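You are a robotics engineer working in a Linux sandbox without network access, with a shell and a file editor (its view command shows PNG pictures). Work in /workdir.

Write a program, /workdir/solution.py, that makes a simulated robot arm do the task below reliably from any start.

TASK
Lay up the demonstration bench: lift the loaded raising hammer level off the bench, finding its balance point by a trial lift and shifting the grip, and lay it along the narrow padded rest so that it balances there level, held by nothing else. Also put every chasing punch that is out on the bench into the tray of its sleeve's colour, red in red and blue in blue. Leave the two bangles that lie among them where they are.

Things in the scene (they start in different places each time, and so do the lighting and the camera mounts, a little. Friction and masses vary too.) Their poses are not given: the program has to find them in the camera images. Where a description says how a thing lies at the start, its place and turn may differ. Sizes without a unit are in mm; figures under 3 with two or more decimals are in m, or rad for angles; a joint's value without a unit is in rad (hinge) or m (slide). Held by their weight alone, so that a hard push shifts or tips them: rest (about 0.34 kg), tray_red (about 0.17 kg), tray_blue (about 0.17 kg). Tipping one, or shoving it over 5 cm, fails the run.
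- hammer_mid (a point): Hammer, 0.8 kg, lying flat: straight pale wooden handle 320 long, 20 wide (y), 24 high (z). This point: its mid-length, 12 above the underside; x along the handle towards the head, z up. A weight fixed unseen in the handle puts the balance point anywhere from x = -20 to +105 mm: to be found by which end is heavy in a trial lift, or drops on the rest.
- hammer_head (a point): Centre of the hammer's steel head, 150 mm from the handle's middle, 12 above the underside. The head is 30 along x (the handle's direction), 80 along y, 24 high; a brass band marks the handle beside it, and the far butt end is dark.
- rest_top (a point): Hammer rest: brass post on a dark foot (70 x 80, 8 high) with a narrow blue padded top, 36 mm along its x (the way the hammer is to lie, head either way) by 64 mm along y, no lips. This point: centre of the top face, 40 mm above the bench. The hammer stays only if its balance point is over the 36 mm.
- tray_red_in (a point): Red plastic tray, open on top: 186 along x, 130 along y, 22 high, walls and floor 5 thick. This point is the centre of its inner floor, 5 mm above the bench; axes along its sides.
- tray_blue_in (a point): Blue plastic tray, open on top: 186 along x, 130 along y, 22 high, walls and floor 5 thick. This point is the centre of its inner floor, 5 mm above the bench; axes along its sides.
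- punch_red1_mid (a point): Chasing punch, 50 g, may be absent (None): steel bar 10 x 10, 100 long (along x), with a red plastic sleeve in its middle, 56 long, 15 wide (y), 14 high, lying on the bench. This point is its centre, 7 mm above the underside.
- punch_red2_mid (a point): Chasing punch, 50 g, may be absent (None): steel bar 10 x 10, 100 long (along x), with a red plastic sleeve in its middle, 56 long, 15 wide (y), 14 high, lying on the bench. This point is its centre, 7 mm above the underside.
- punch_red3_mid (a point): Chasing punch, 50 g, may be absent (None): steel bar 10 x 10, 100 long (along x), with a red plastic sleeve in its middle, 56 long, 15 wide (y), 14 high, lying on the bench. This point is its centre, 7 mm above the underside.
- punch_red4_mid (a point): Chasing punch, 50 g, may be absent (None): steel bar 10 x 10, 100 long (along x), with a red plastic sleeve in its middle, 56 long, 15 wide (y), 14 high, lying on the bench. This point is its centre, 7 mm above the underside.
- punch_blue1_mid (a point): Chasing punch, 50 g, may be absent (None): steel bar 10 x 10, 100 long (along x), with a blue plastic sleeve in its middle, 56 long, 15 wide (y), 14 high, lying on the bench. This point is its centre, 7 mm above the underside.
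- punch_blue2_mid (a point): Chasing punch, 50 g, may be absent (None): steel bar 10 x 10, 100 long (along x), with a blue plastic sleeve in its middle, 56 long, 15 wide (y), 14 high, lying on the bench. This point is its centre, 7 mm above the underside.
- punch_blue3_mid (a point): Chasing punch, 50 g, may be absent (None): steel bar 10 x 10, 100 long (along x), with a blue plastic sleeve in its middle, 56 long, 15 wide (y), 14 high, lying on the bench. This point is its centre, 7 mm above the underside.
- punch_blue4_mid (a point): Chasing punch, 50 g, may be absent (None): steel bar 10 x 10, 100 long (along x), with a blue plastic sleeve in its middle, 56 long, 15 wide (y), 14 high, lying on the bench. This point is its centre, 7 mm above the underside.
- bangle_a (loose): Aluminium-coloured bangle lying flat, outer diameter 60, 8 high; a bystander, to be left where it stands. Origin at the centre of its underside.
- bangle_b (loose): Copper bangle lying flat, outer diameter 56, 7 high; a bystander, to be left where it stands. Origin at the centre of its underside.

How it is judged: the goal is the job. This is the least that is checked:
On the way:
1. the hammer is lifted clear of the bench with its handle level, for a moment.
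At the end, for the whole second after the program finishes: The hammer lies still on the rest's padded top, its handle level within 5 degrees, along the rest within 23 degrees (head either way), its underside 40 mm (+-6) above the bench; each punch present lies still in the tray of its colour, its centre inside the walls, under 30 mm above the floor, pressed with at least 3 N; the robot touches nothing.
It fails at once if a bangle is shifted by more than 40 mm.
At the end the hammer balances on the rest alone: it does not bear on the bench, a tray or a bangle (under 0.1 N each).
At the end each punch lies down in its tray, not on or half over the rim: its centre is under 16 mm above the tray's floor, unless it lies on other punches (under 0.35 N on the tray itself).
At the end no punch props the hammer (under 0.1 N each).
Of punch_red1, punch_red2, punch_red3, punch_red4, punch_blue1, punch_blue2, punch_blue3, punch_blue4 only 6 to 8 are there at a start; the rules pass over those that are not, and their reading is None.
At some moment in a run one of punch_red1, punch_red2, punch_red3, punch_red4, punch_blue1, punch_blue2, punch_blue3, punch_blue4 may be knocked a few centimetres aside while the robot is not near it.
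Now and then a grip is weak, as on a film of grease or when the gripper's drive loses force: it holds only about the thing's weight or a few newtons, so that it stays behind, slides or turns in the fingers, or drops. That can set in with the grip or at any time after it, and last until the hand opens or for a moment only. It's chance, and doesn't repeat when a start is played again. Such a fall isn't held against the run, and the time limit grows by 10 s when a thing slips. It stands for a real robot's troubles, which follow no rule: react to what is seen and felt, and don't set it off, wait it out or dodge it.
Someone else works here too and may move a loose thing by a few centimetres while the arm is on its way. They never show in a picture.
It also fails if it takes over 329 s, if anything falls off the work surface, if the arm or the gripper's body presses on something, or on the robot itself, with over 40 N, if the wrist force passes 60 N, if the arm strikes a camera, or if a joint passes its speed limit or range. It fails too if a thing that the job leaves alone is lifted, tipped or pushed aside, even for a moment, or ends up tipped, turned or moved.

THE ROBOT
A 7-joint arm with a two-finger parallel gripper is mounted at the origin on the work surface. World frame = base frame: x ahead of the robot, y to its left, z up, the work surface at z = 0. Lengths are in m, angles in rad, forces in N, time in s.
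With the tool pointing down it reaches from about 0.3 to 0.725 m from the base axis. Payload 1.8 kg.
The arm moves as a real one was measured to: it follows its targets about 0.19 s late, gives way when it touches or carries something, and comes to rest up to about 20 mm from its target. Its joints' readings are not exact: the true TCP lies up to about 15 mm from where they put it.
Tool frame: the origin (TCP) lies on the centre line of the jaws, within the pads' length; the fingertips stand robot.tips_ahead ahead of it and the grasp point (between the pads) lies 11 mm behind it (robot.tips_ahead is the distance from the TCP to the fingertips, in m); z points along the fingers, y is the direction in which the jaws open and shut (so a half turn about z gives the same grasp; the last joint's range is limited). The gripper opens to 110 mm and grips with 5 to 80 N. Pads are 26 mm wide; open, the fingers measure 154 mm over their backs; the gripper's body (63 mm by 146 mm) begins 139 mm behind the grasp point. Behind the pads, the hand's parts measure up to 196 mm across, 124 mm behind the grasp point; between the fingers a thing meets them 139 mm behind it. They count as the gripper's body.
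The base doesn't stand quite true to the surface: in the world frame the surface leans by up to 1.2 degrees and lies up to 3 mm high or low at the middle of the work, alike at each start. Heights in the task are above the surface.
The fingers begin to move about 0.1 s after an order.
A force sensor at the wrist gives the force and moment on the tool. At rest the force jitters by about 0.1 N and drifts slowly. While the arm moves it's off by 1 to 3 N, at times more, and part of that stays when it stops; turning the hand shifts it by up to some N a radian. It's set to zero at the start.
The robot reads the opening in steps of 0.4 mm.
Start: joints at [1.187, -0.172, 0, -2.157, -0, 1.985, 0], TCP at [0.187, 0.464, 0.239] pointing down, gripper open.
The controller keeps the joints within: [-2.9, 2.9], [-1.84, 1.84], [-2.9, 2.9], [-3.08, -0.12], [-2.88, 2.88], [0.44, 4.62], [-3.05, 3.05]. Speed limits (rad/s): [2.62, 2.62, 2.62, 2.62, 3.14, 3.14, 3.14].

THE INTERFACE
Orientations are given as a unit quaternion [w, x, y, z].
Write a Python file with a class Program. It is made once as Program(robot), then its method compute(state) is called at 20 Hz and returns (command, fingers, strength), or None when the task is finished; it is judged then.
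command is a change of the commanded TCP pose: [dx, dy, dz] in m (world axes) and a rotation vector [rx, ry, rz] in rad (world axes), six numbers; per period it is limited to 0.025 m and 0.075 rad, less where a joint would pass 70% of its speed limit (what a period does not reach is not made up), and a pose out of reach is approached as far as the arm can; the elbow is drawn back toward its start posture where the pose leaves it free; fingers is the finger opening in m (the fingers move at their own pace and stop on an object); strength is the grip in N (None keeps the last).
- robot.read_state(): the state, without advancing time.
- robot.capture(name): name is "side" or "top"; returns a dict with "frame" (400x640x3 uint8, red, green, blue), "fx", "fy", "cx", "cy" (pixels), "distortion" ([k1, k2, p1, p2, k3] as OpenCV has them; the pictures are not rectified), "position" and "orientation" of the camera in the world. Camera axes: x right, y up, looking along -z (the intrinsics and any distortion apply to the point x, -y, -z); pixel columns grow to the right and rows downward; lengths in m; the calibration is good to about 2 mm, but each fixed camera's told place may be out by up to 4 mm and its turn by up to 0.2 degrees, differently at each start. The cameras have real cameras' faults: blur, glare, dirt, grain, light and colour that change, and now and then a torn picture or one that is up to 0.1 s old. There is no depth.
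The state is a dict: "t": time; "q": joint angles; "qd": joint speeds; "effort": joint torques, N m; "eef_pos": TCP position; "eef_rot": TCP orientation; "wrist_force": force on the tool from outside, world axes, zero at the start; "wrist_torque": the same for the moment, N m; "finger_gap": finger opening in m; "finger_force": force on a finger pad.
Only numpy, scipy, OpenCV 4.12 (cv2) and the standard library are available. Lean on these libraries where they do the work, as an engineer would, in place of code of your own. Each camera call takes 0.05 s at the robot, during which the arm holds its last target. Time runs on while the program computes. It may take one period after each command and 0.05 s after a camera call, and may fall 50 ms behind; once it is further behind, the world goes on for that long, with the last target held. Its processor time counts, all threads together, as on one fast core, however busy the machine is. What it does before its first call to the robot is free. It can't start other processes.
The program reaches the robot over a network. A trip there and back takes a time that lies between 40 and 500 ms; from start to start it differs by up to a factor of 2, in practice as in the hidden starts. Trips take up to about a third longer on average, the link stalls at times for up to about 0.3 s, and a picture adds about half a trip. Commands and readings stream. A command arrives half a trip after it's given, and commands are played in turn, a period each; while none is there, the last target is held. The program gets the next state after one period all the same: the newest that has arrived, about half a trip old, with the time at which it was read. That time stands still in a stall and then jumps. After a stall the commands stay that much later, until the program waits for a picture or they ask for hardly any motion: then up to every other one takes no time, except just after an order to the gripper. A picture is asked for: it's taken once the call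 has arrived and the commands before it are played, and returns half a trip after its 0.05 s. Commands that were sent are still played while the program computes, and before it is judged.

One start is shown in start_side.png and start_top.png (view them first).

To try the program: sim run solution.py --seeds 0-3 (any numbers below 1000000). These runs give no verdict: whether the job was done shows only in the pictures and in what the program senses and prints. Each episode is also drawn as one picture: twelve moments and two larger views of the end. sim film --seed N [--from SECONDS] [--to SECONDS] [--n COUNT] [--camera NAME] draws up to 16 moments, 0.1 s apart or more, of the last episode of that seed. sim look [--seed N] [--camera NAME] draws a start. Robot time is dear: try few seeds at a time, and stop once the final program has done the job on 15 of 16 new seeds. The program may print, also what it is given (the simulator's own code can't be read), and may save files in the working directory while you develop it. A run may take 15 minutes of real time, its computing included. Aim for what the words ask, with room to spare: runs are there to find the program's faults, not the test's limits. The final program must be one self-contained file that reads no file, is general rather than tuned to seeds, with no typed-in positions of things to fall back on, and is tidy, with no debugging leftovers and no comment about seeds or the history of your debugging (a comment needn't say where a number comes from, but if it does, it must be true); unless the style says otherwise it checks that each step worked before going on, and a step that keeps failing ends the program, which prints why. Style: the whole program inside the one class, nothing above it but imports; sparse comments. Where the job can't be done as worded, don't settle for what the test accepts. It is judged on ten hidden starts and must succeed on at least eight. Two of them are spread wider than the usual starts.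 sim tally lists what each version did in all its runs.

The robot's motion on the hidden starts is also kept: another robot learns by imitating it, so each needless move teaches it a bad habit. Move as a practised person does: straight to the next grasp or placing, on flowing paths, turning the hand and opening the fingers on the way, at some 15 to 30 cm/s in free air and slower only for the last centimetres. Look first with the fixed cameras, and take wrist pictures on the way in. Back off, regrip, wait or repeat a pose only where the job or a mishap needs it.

```bash
cd /workdir; ls -la; sim --help; nproc; python3 -c "import cv2,scipy;print(cv2.__version__,scipy.__version__)"
```

View /workdir/start_side.png

View /workdir/start_top.png

```text
total 692
drwxr-xr-x  3 agent agent   4096 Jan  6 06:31 .
drwxr-xr-x 23 root  root    4096 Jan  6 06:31 ..
drwxr-xr-x  2 agent agent   4096 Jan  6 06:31 pics
-rw-r--r--  1 agent agent 314438 Jan  1  1970 start_side.png
-rw-r--r--  1 agent agent 378490 Jan  1  1970 start_top.png
usage: sim [-h] {run,look,film,tally} ...

positional arguments:
  {run,look,film,tally}

options:
  -h, --help            show this help message and exit
4
4.12.0 1.16.1
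```

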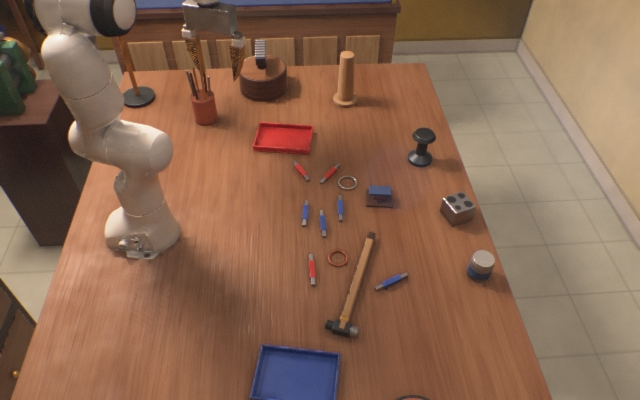

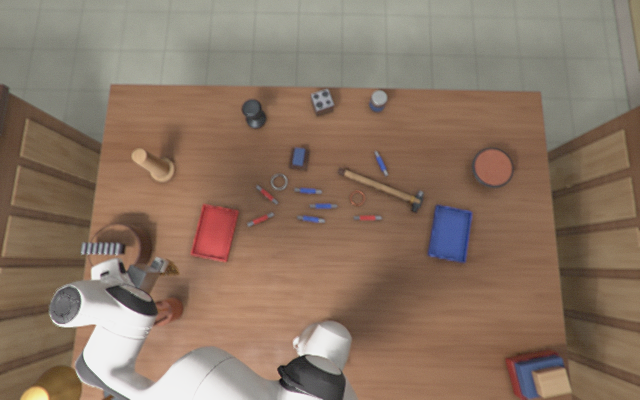

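```bash
cd /workdir; for c in run look film tally; do sim $c --help; done; ls pics; sim tally
cat > grab.py <<'E'
import numpy as np, pickle, os, time
class Program:
    def __init__(s, robot):
        s.r=robot; s.n=0
        print([a for a in dir(robot) if not a.startswith('_')], robot.tips_ahead)
    def compute(s, st):
        d={'st':st}
        for c in ('top','side'):
            d[c]=[]
            for i in range(4):
                d[c].append(s.r.capture(c)); print(s.r.read_state()['t'])
            print({k:v for k,v in d[c][0].items() if k!='frame'})
        print(st)
        os.makedirs('cap',exist_ok=True)
        pickle.dump(d,open('cap/%d.pkl'%(time.time()*1000),'wb'))
        return None
E
sim run grab.py --seeds 0-1; ls cap pics
```

```text
usage: sim run [-h] [--seeds SEEDS] [--film] program

positional arguments:
  program

options:
  -h, --help     show this help message and exit
  --seeds SEEDS
  --film
usage: sim look [-h] [--seed SEED] [--camera CAMERA]

options:
  -h, --help       show this help message and exit
  --seed SEED
  --camera CAMERA
usage: sim film [-h] [--seed SEED] [--from START] [--to STOP] [--n N]
                [--camera CAMERA]

options:
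  -h, --help       show this help message and exit
  --seed SEED
  --from START
  --to STOP
  --n N
  --camera CAMERA
usage: sim tally [-h] [program]

positional arguments:
  program

options:
  -h, --help  show this help message and exit
no runs yet
seed 0: ran (3.63 s)
  peaks (forces smoothed over 0.04 s; joint_speed as a share of its limit): {'wrist_N': 0.04, 'joint_speed': 0.0}
  printed:
    ['Unreachable', 'capture', 'read_state', 'tips_ahead'] 0.008
    0.2083
    0.55
    0.8167
    1.125
    {'fx': 366.18, 'fy': 366.23, 'cx': 321.49, 'cy': 195.12, 'distortion': array([-0.03299,  0.0374 ,  0.00034, -0.00014, -0.01302]), 'position': array([ 0.23635372, -0.00377569,  1.28369167]), 'orientation': array([-0.7011134 , -0.07422179,  0.07323022,  0.70538533])}
    1.4
    1.6833
    1.975
    2.2583
    {'fx': 507.33333333333337, 'fy': 507.33333333333337, 'cx': 325.72222222222223, 'cy': 213.27777777777777, 'distortion': array([-0.0193,  0.    ,  0.    ,  0.    ,  0.    ]), 'position': array([ 0.39128278, -0.9569129 ,  1.05682764]), 'orientation': array([ 0.92708149,  0.37190245, -0.02646368, -0.03883478])}
    {'t': 0.0, 'q': array([ 1.18698593e+00, -1.70901879e-01, -3.69186584e-05, -2.16421615e+00,
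           -1.22479680e-07,  1.98472795e+00,  2.25545635e-05]), 'qd': array([-0.00251669, -0.00104559, -0.00226077, -0.00031353,  0.00090411,
            0.00336146,  0.00049747]), 'effort': array([  0.25610809, -28.24857694,   0.2655618 ,  26.08609929,
             0.74998705,   2.88990357,   0.09484553]), 'eef_pos': array([0.18600535, 0.46054756, 0.23516679]), 'eef_rot': array([ 0.00239841,  0.82900108,  0.55923052, -0.00356073]), 'wrist_force': array([0., 0., 0.]), 'wrist_torque': array([-0.00413865, -0.00267703, -0.00622519]), 'finger_force': 0.0, 'finger_gap': 0.11068199999999999}
seed 1: ran (3.17 s)
  peaks (forces smoothed over 0.04 s; joint_speed as a share of its limit): {'wrist_N': 0.04, 'joint_speed': 0.0}
  printed:
    ['Unreachable', 'capture', 'read_state', 'tips_ahead'] 0.008
    0.1667
    0.4083
    0.65
    0.875
    {'fx': 366.18, 'fy': 366.23, 'cx': 321.49, 'cy': 195.12, 'distortion': array([-0.03299,  0.0374 ,  0.00034, -0.00014, -0.01302]), 'position': array([0.22101351, 0.0059645 , 1.30616545]), 'orientation': array([-0.68845258, -0.07890342,  0.07351412,  0.71721891])}
    1.1
    1.3417
    1.575
    1.8
    {'fx': 507.33333333333337, 'fy': 507.33333333333337, 'cx': 325.72222222222223, 'cy': 213.27777777777777, 'distortion': array([-0.0193,  0.    ,  0.    ,  0.    ,  0.    ]), 'position': array([ 0.3906    , -0.9424248 ,  1.07104742]), 'orientation': array([ 0.92790135,  0.36816915, -0.01896492, -0.05559587])}
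    {'t': 0.0, 'q': array([ 1.18700039e+00, -1.70888627e-01, -5.70841621e-05, -2.16423055e+00,
            3.96224176e-06,  1.98476620e+00, -6.02632671e-06]), 'qd': array([-0.00217673, -0.00018221,  0.00217467,  0.00169766,  0.00119593,
            0.0015968 ,  0.00116352]), 'effort': array([  0.26498277, -28.18254091,   0.29730773,  26.16470782,
             0.80881113,   2.91526604,   0.09381159]), 'eef_pos': array([0.1860086 , 0.46055234, 0.23515671]), 'eef_rot': array([ 0.00239241,  0.82899508,  0.55923945, -0.00355838]), 'wrist_force': array([0., 0., 0.]), 'wrist_torque': array([ 0.00614308, -0.01405508,  0.00415834]), 'finger_force': 0.0, 'finger_gap': 0.11068199999999999}
2 run
cap:
1799217094894.pkl
1799217095043.pkl

pics:
```

```bash
cd /workdir; sed -i "s/; print(s.r.read_state()\['t'\])//; /print({k/d; /print(st)/d; /print(\[a/d" grab.py; sim run grab.py --seeds 2-15 | grep -c ran; sim look --seed 3; sim look --seed 3 --camera top; ls . pics cap
cat > mont.py <<'E'
import pickle,glob,cv2,numpy as np
fs=sorted(glob.glob('cap/*.pkl'))
for c in('top','side'):
  ims=[pickle.load(open(f,'rb'))[c][0]['frame'][...,::-1] for f in fs]
  for k in range(2):
    cv2.imwrite(f'm_{c}{k}.png',np.vstack([np.hstack(ims[k*8+i:k*8+i+2]) for i in range(0,8,2)]))
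E
python3 mont.py
```

```text
14
picture: /workdir/pics/look_1.png
picture: /workdir/pics/look_2.png
.:
cap
grab.py
pics
start_side.png
start_top.png

cap:
1799217094894.pkl
1799217095043.pkl
1799217109551.pkl
1799217109766.pkl
1799217109790.pkl
1799217110453.pkl
1799217117230.pkl
1799217117763.pkl
1799217117791.pkl
1799217118831.pkl
1799217125726.pkl
1799217126106.pkl
1799217126264.pkl
1799217127731.pkl
1799217133576.pkl
1799217133609.pkl

pics:
look_1.png
look_2.png
```

View /workdir/m_top0.png

View /workdir/m_side0.png

View /workdir/m_top1.png

View /workdir/m_side1.png

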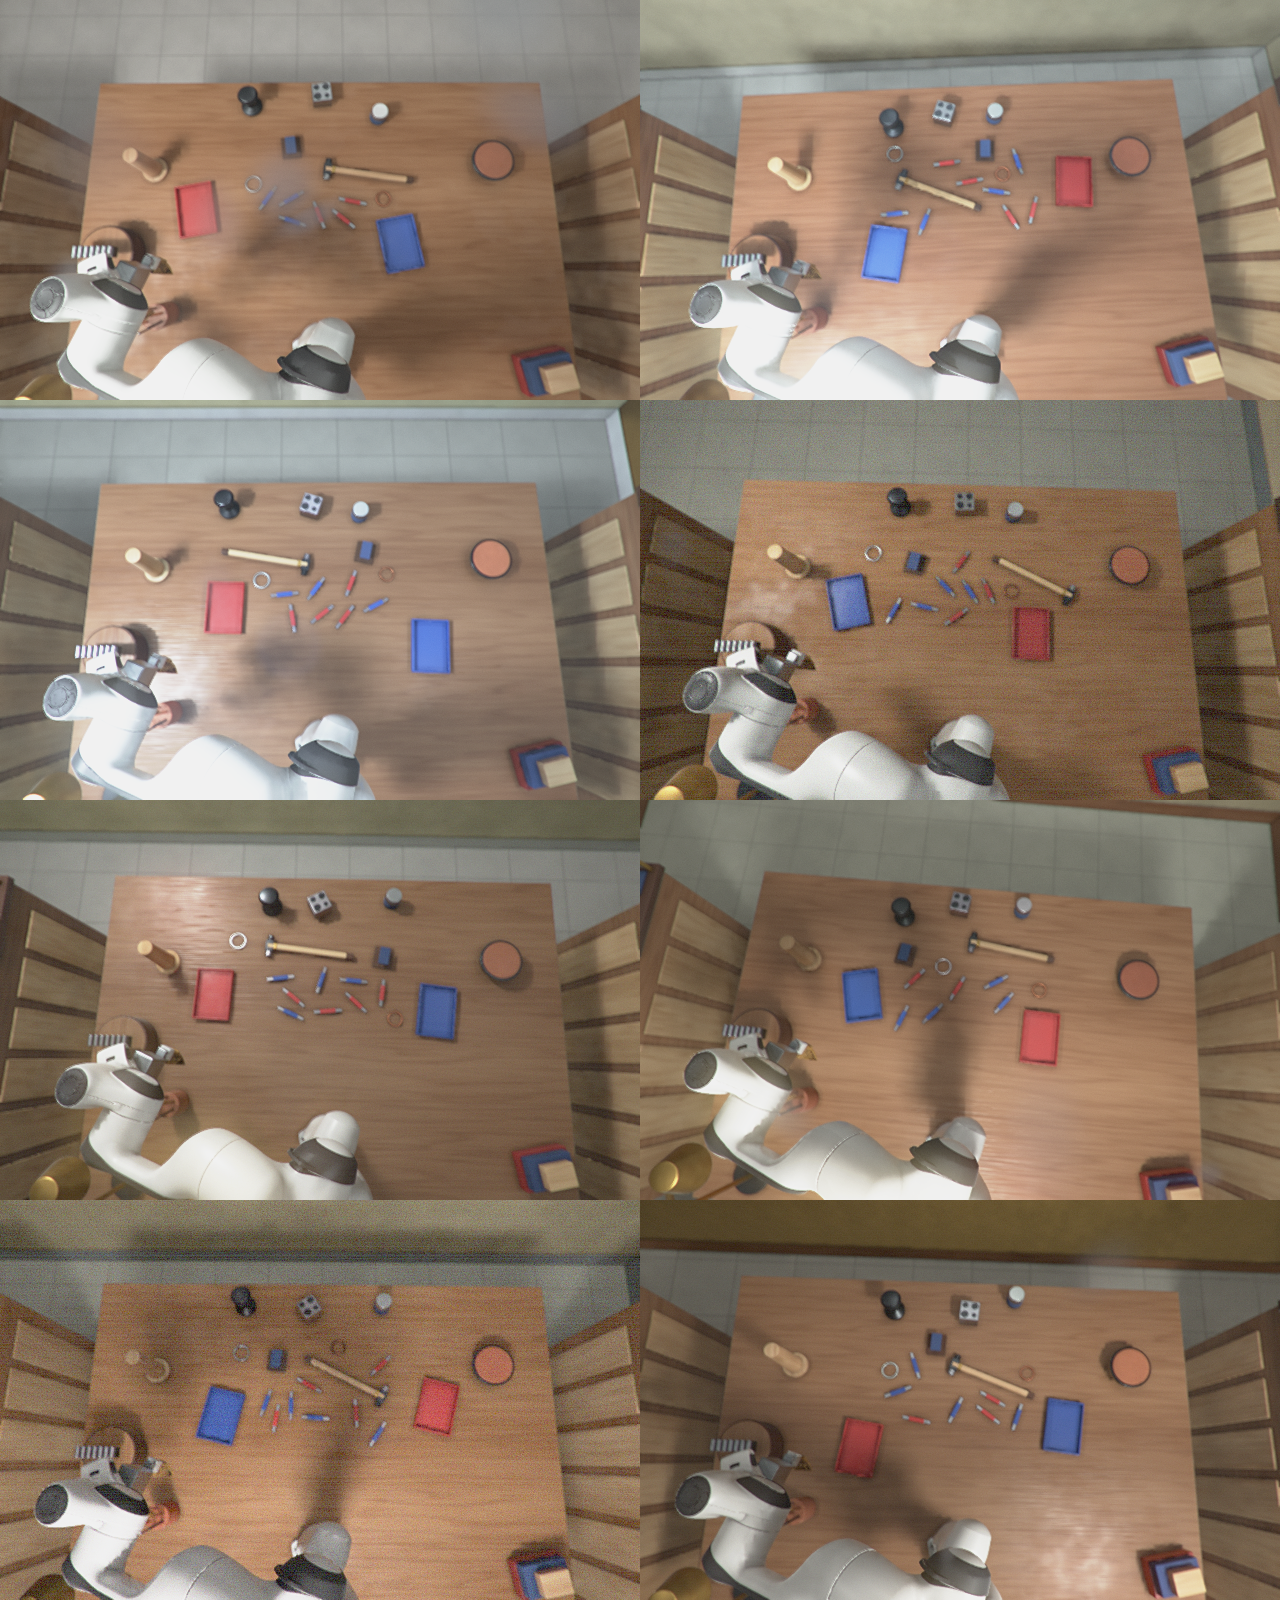

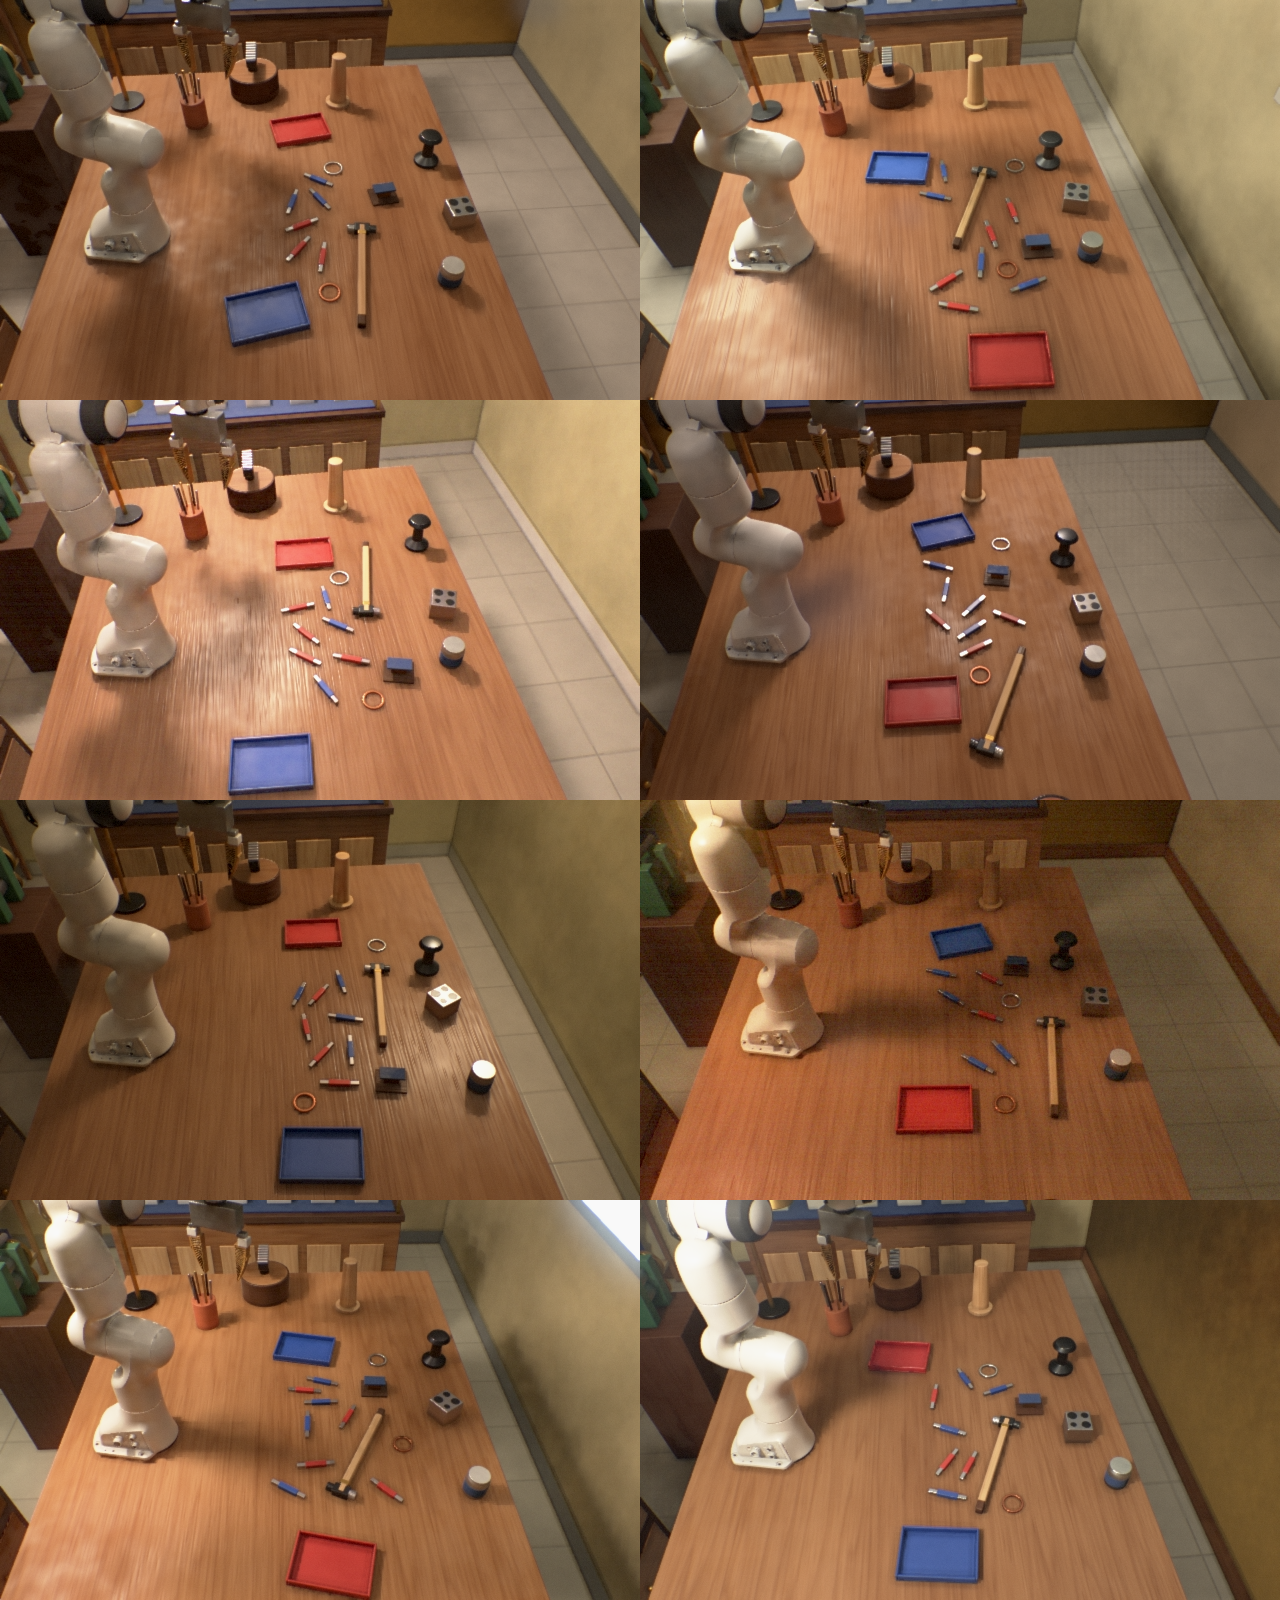

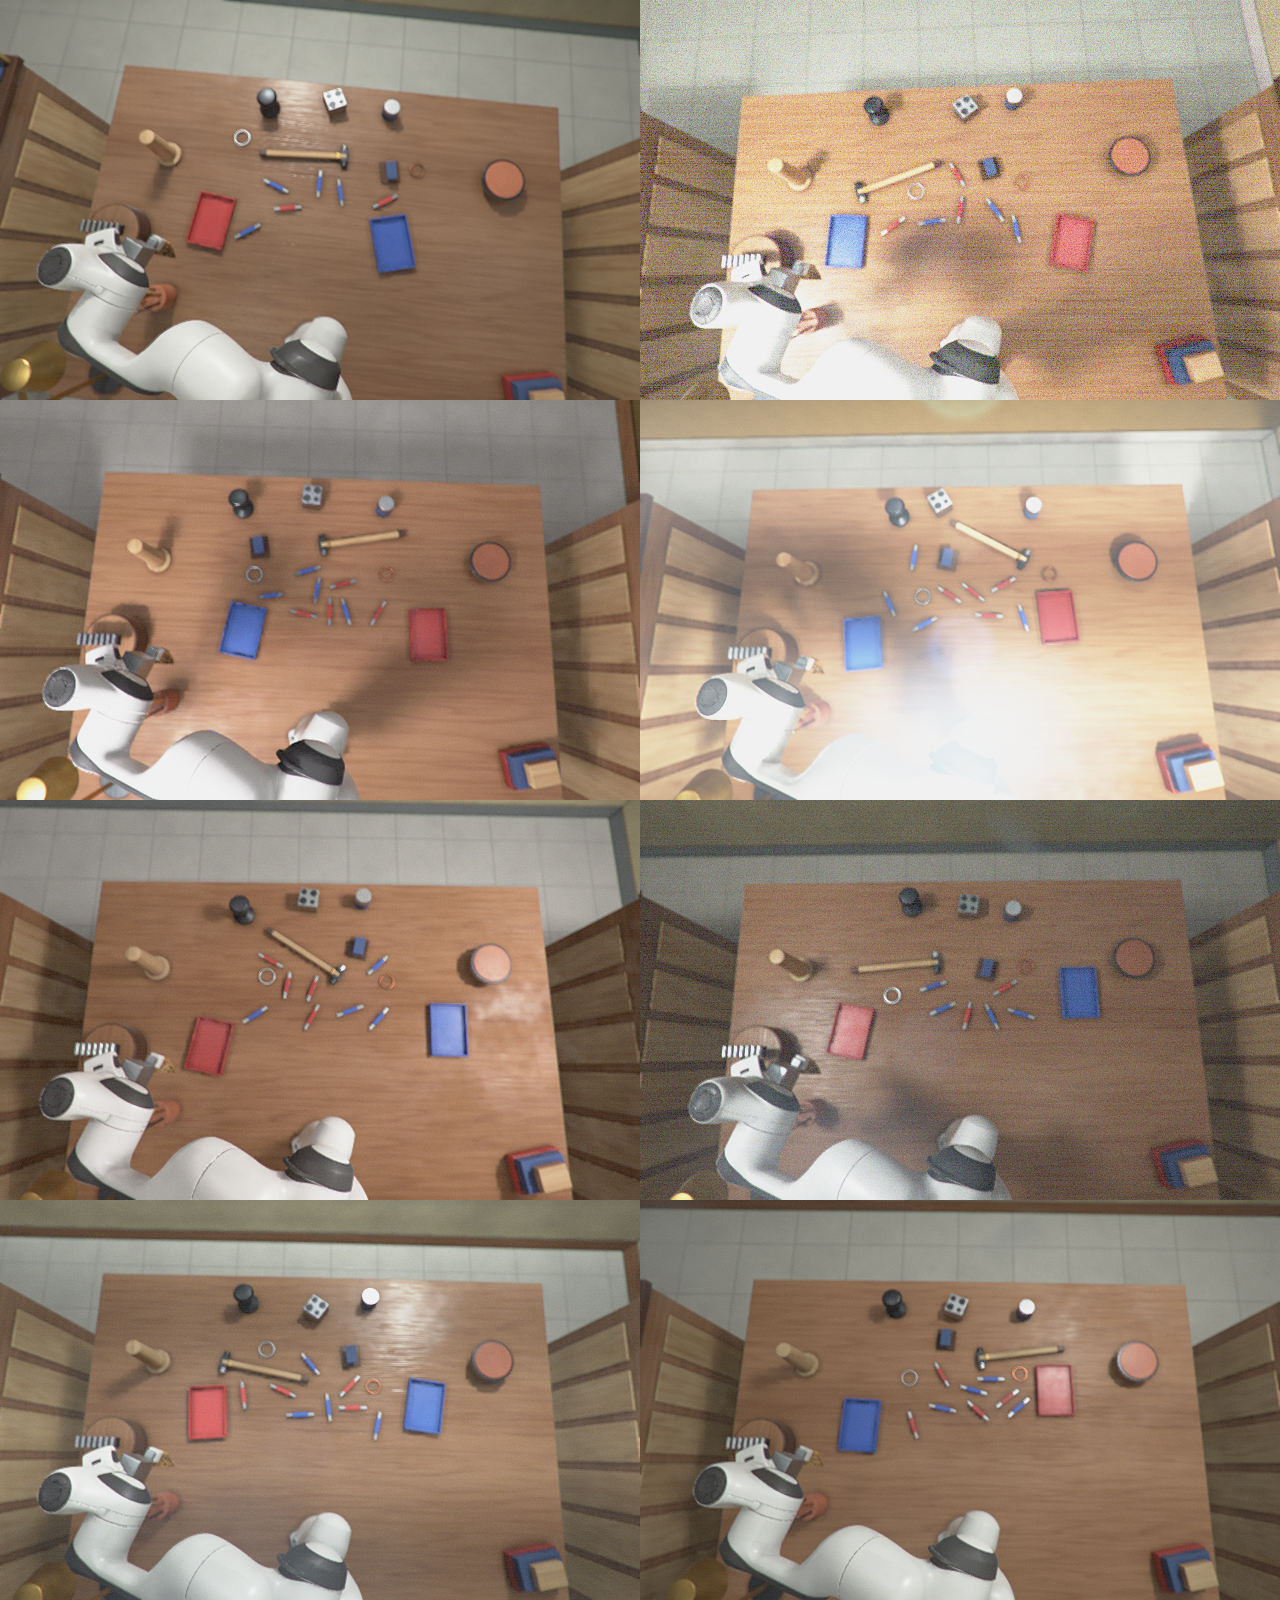

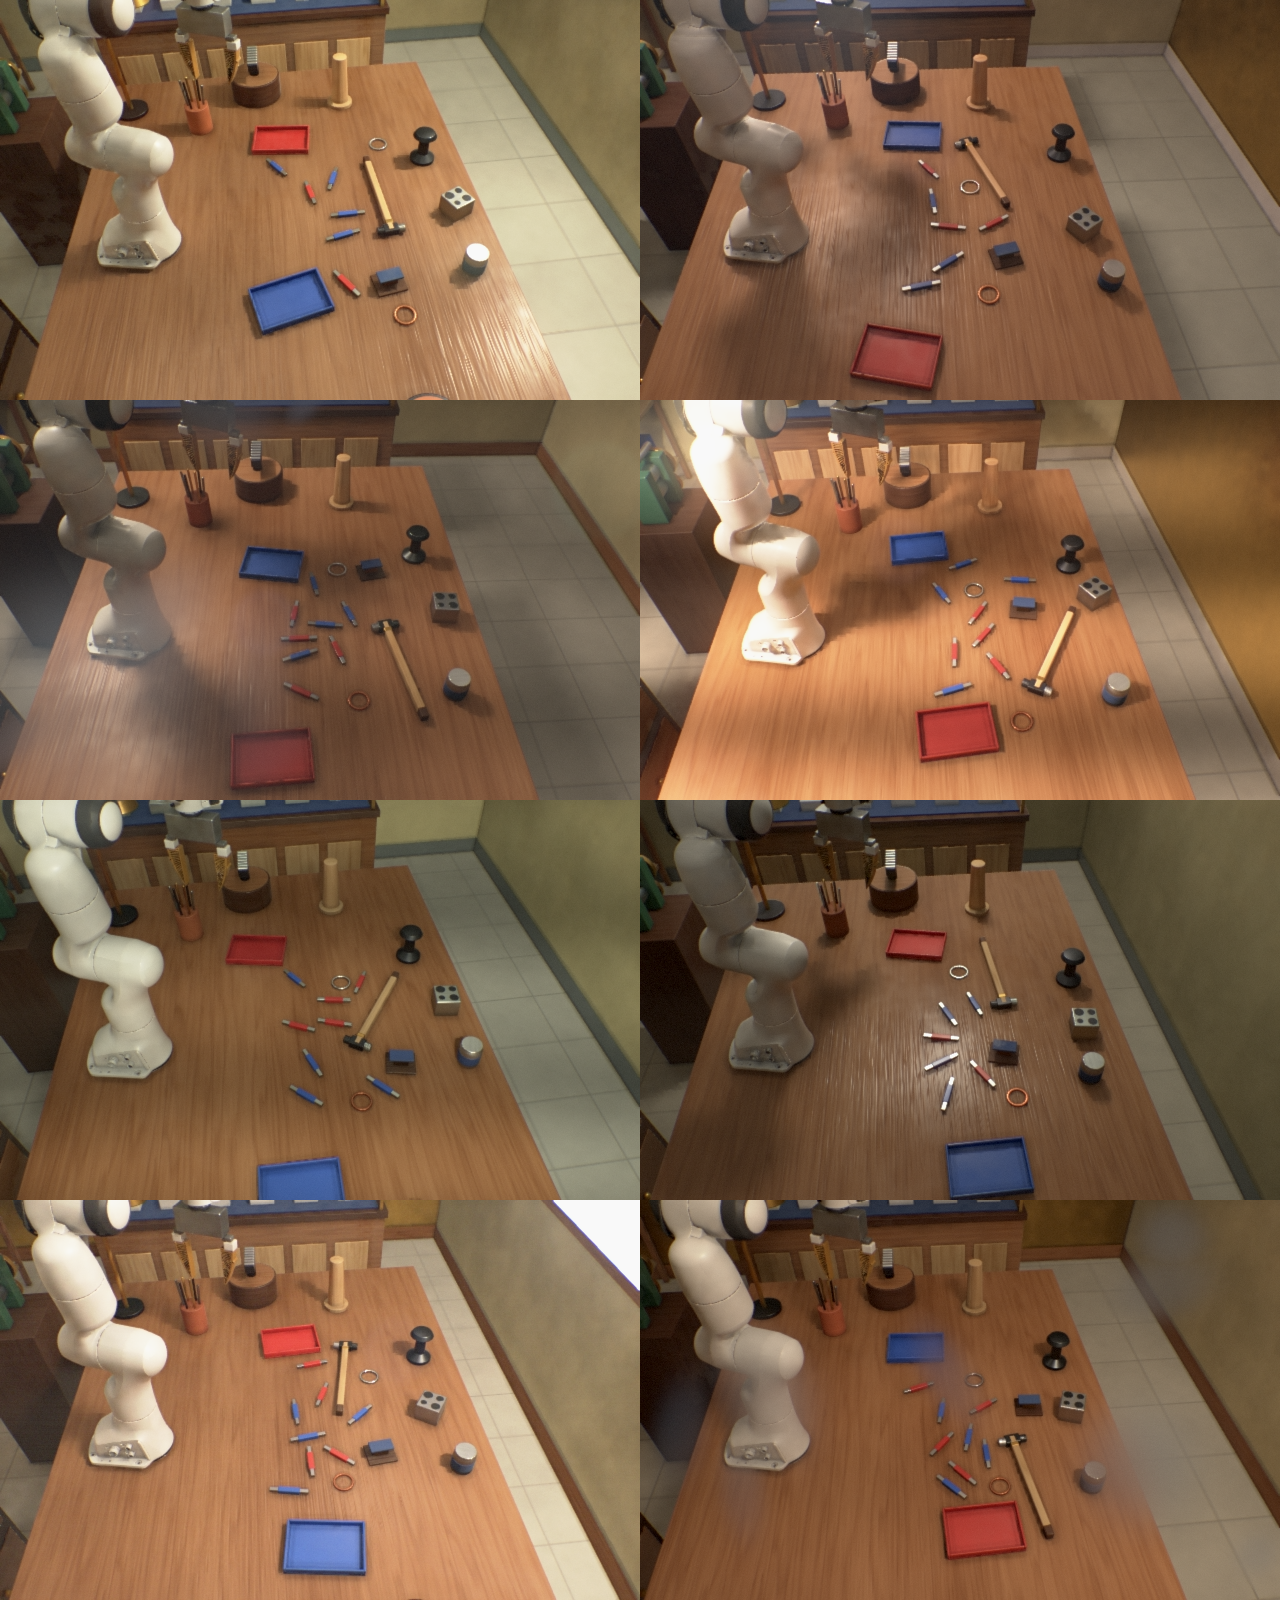

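```bash
cd /workdir; mkdir -p log; cat > ex1.py <<'E'
import numpy as np, pickle, os, time
from scipy.spatial.transform import Rotation as R
class Program:
    def __init__(s, robot):
        s.r=robot; s.g=None; s.log=[]; s.pics=[]; s.f=0.11
    def compute(s, st):
        s.st=st
        if s.g is None:
            s.p=st['eef_pos'].copy(); s.R=R.from_quat(st['eef_rot'],scalar_first=True); s.g=s.run()
        try: p,Rr=next(s.g)
        except StopIteration:
            pickle.dump((s.log,s.pics),open('log/ex1_%d.pkl'%(time.time()*1000),'wb')); return None
        c=np.r_[p-s.p,(Rr*s.R.inv()).as_rotvec()]; s.p=p; s.R=Rr
        s.log.append((dict(st),p.copy(),Rr.as_quat(),s.f))
        return c,s.f,20
    def mv(s,p,yaw,v=0.2,wait=20):
        p0=s.p.copy();R0=s.R;R1=R.from_euler('z',yaw)*R.from_euler('x',np.pi);rv=(R1*R0.inv()).as_rotvec()
        p=np.array(p);n=int(max(np.linalg.norm(p-p0)/v,np.linalg.norm(rv)/0.8,.3)*1.5*20)
        for i in range(1,n+1):
            u=i/n;u=u*u*(3-2*u)
            yield p0+u*(p-p0),R.from_rotvec(rv*u)*R0
        for i in range(wait): yield s.p,s.R
    def pic(s):
        s.pics.append((s.r.capture('side'),s.r.capture('top'),s.r.read_state()))
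    def run(s):
        s.pic()
        s.f=0.04
        for p,y in [((.45,.25,.12),0.8),((.45,.25,.07),0.8),((.45,0,.07),0),((.6,0,.07),1.57),((.6,-.2,.07),-.8),((.4,-.2,.07),-1.57),((.3,-.1,.07),0)]:
            yield from s.mv(p,y); s.pic()
        for d in [(.005,0,0),(.005,0,0),(-.005,0,0),(-.005,0,0),(0,.005,0),(0,.005,0),(0,-.005,0),(0,-.005,0)]:
            yield from s.mv(s.p+d,0,wait=10)
        s.f=0.0
        yield from s.mv((.3,-.1,.045),0)
        while s.st['wrist_force'][2]<10 and s.p[2]>-.04: yield s.p-[0,0,.0007],s.R
        yield from s.mv(s.p,0);s.pic()
        s.f=0.04
        yield from s.mv(s.p,0);s.pic()
        yield from s.mv((.3,-.1,.07),0)
E
sim run ex1.py --seeds 0-1; python3 -c "import matplotlib; print(matplotlib.__version__)"
```

```text
seed 0: ran (48.41 s)
  peaks (forces smoothed over 0.04 s; joint_speed as a share of its limit): {'wrist_N': 16.73, 'joint_speed': 0.26}
seed 1: ran (47.25 s)
  peaks (forces smoothed over 0.04 s; joint_speed as a share of its limit): {'wrist_N': 17.76, 'joint_speed': 0.26}; upsets: ['punch_blue1 knocked at 38.7 s']
seed 0 drawn, picture: /workdir/pics/film_18_0.png
seed 1 drawn, picture: /workdir/pics/film_18_1.png
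2 run
Traceback (most recent call last):
  File "<string>", line 1, in <module>
    import matplotlib; print(matplotlib.__version__)
    ^^^^^^^^^^^^^^^^^
ModuleNotFoundError: No module named 'matplotlib'
```

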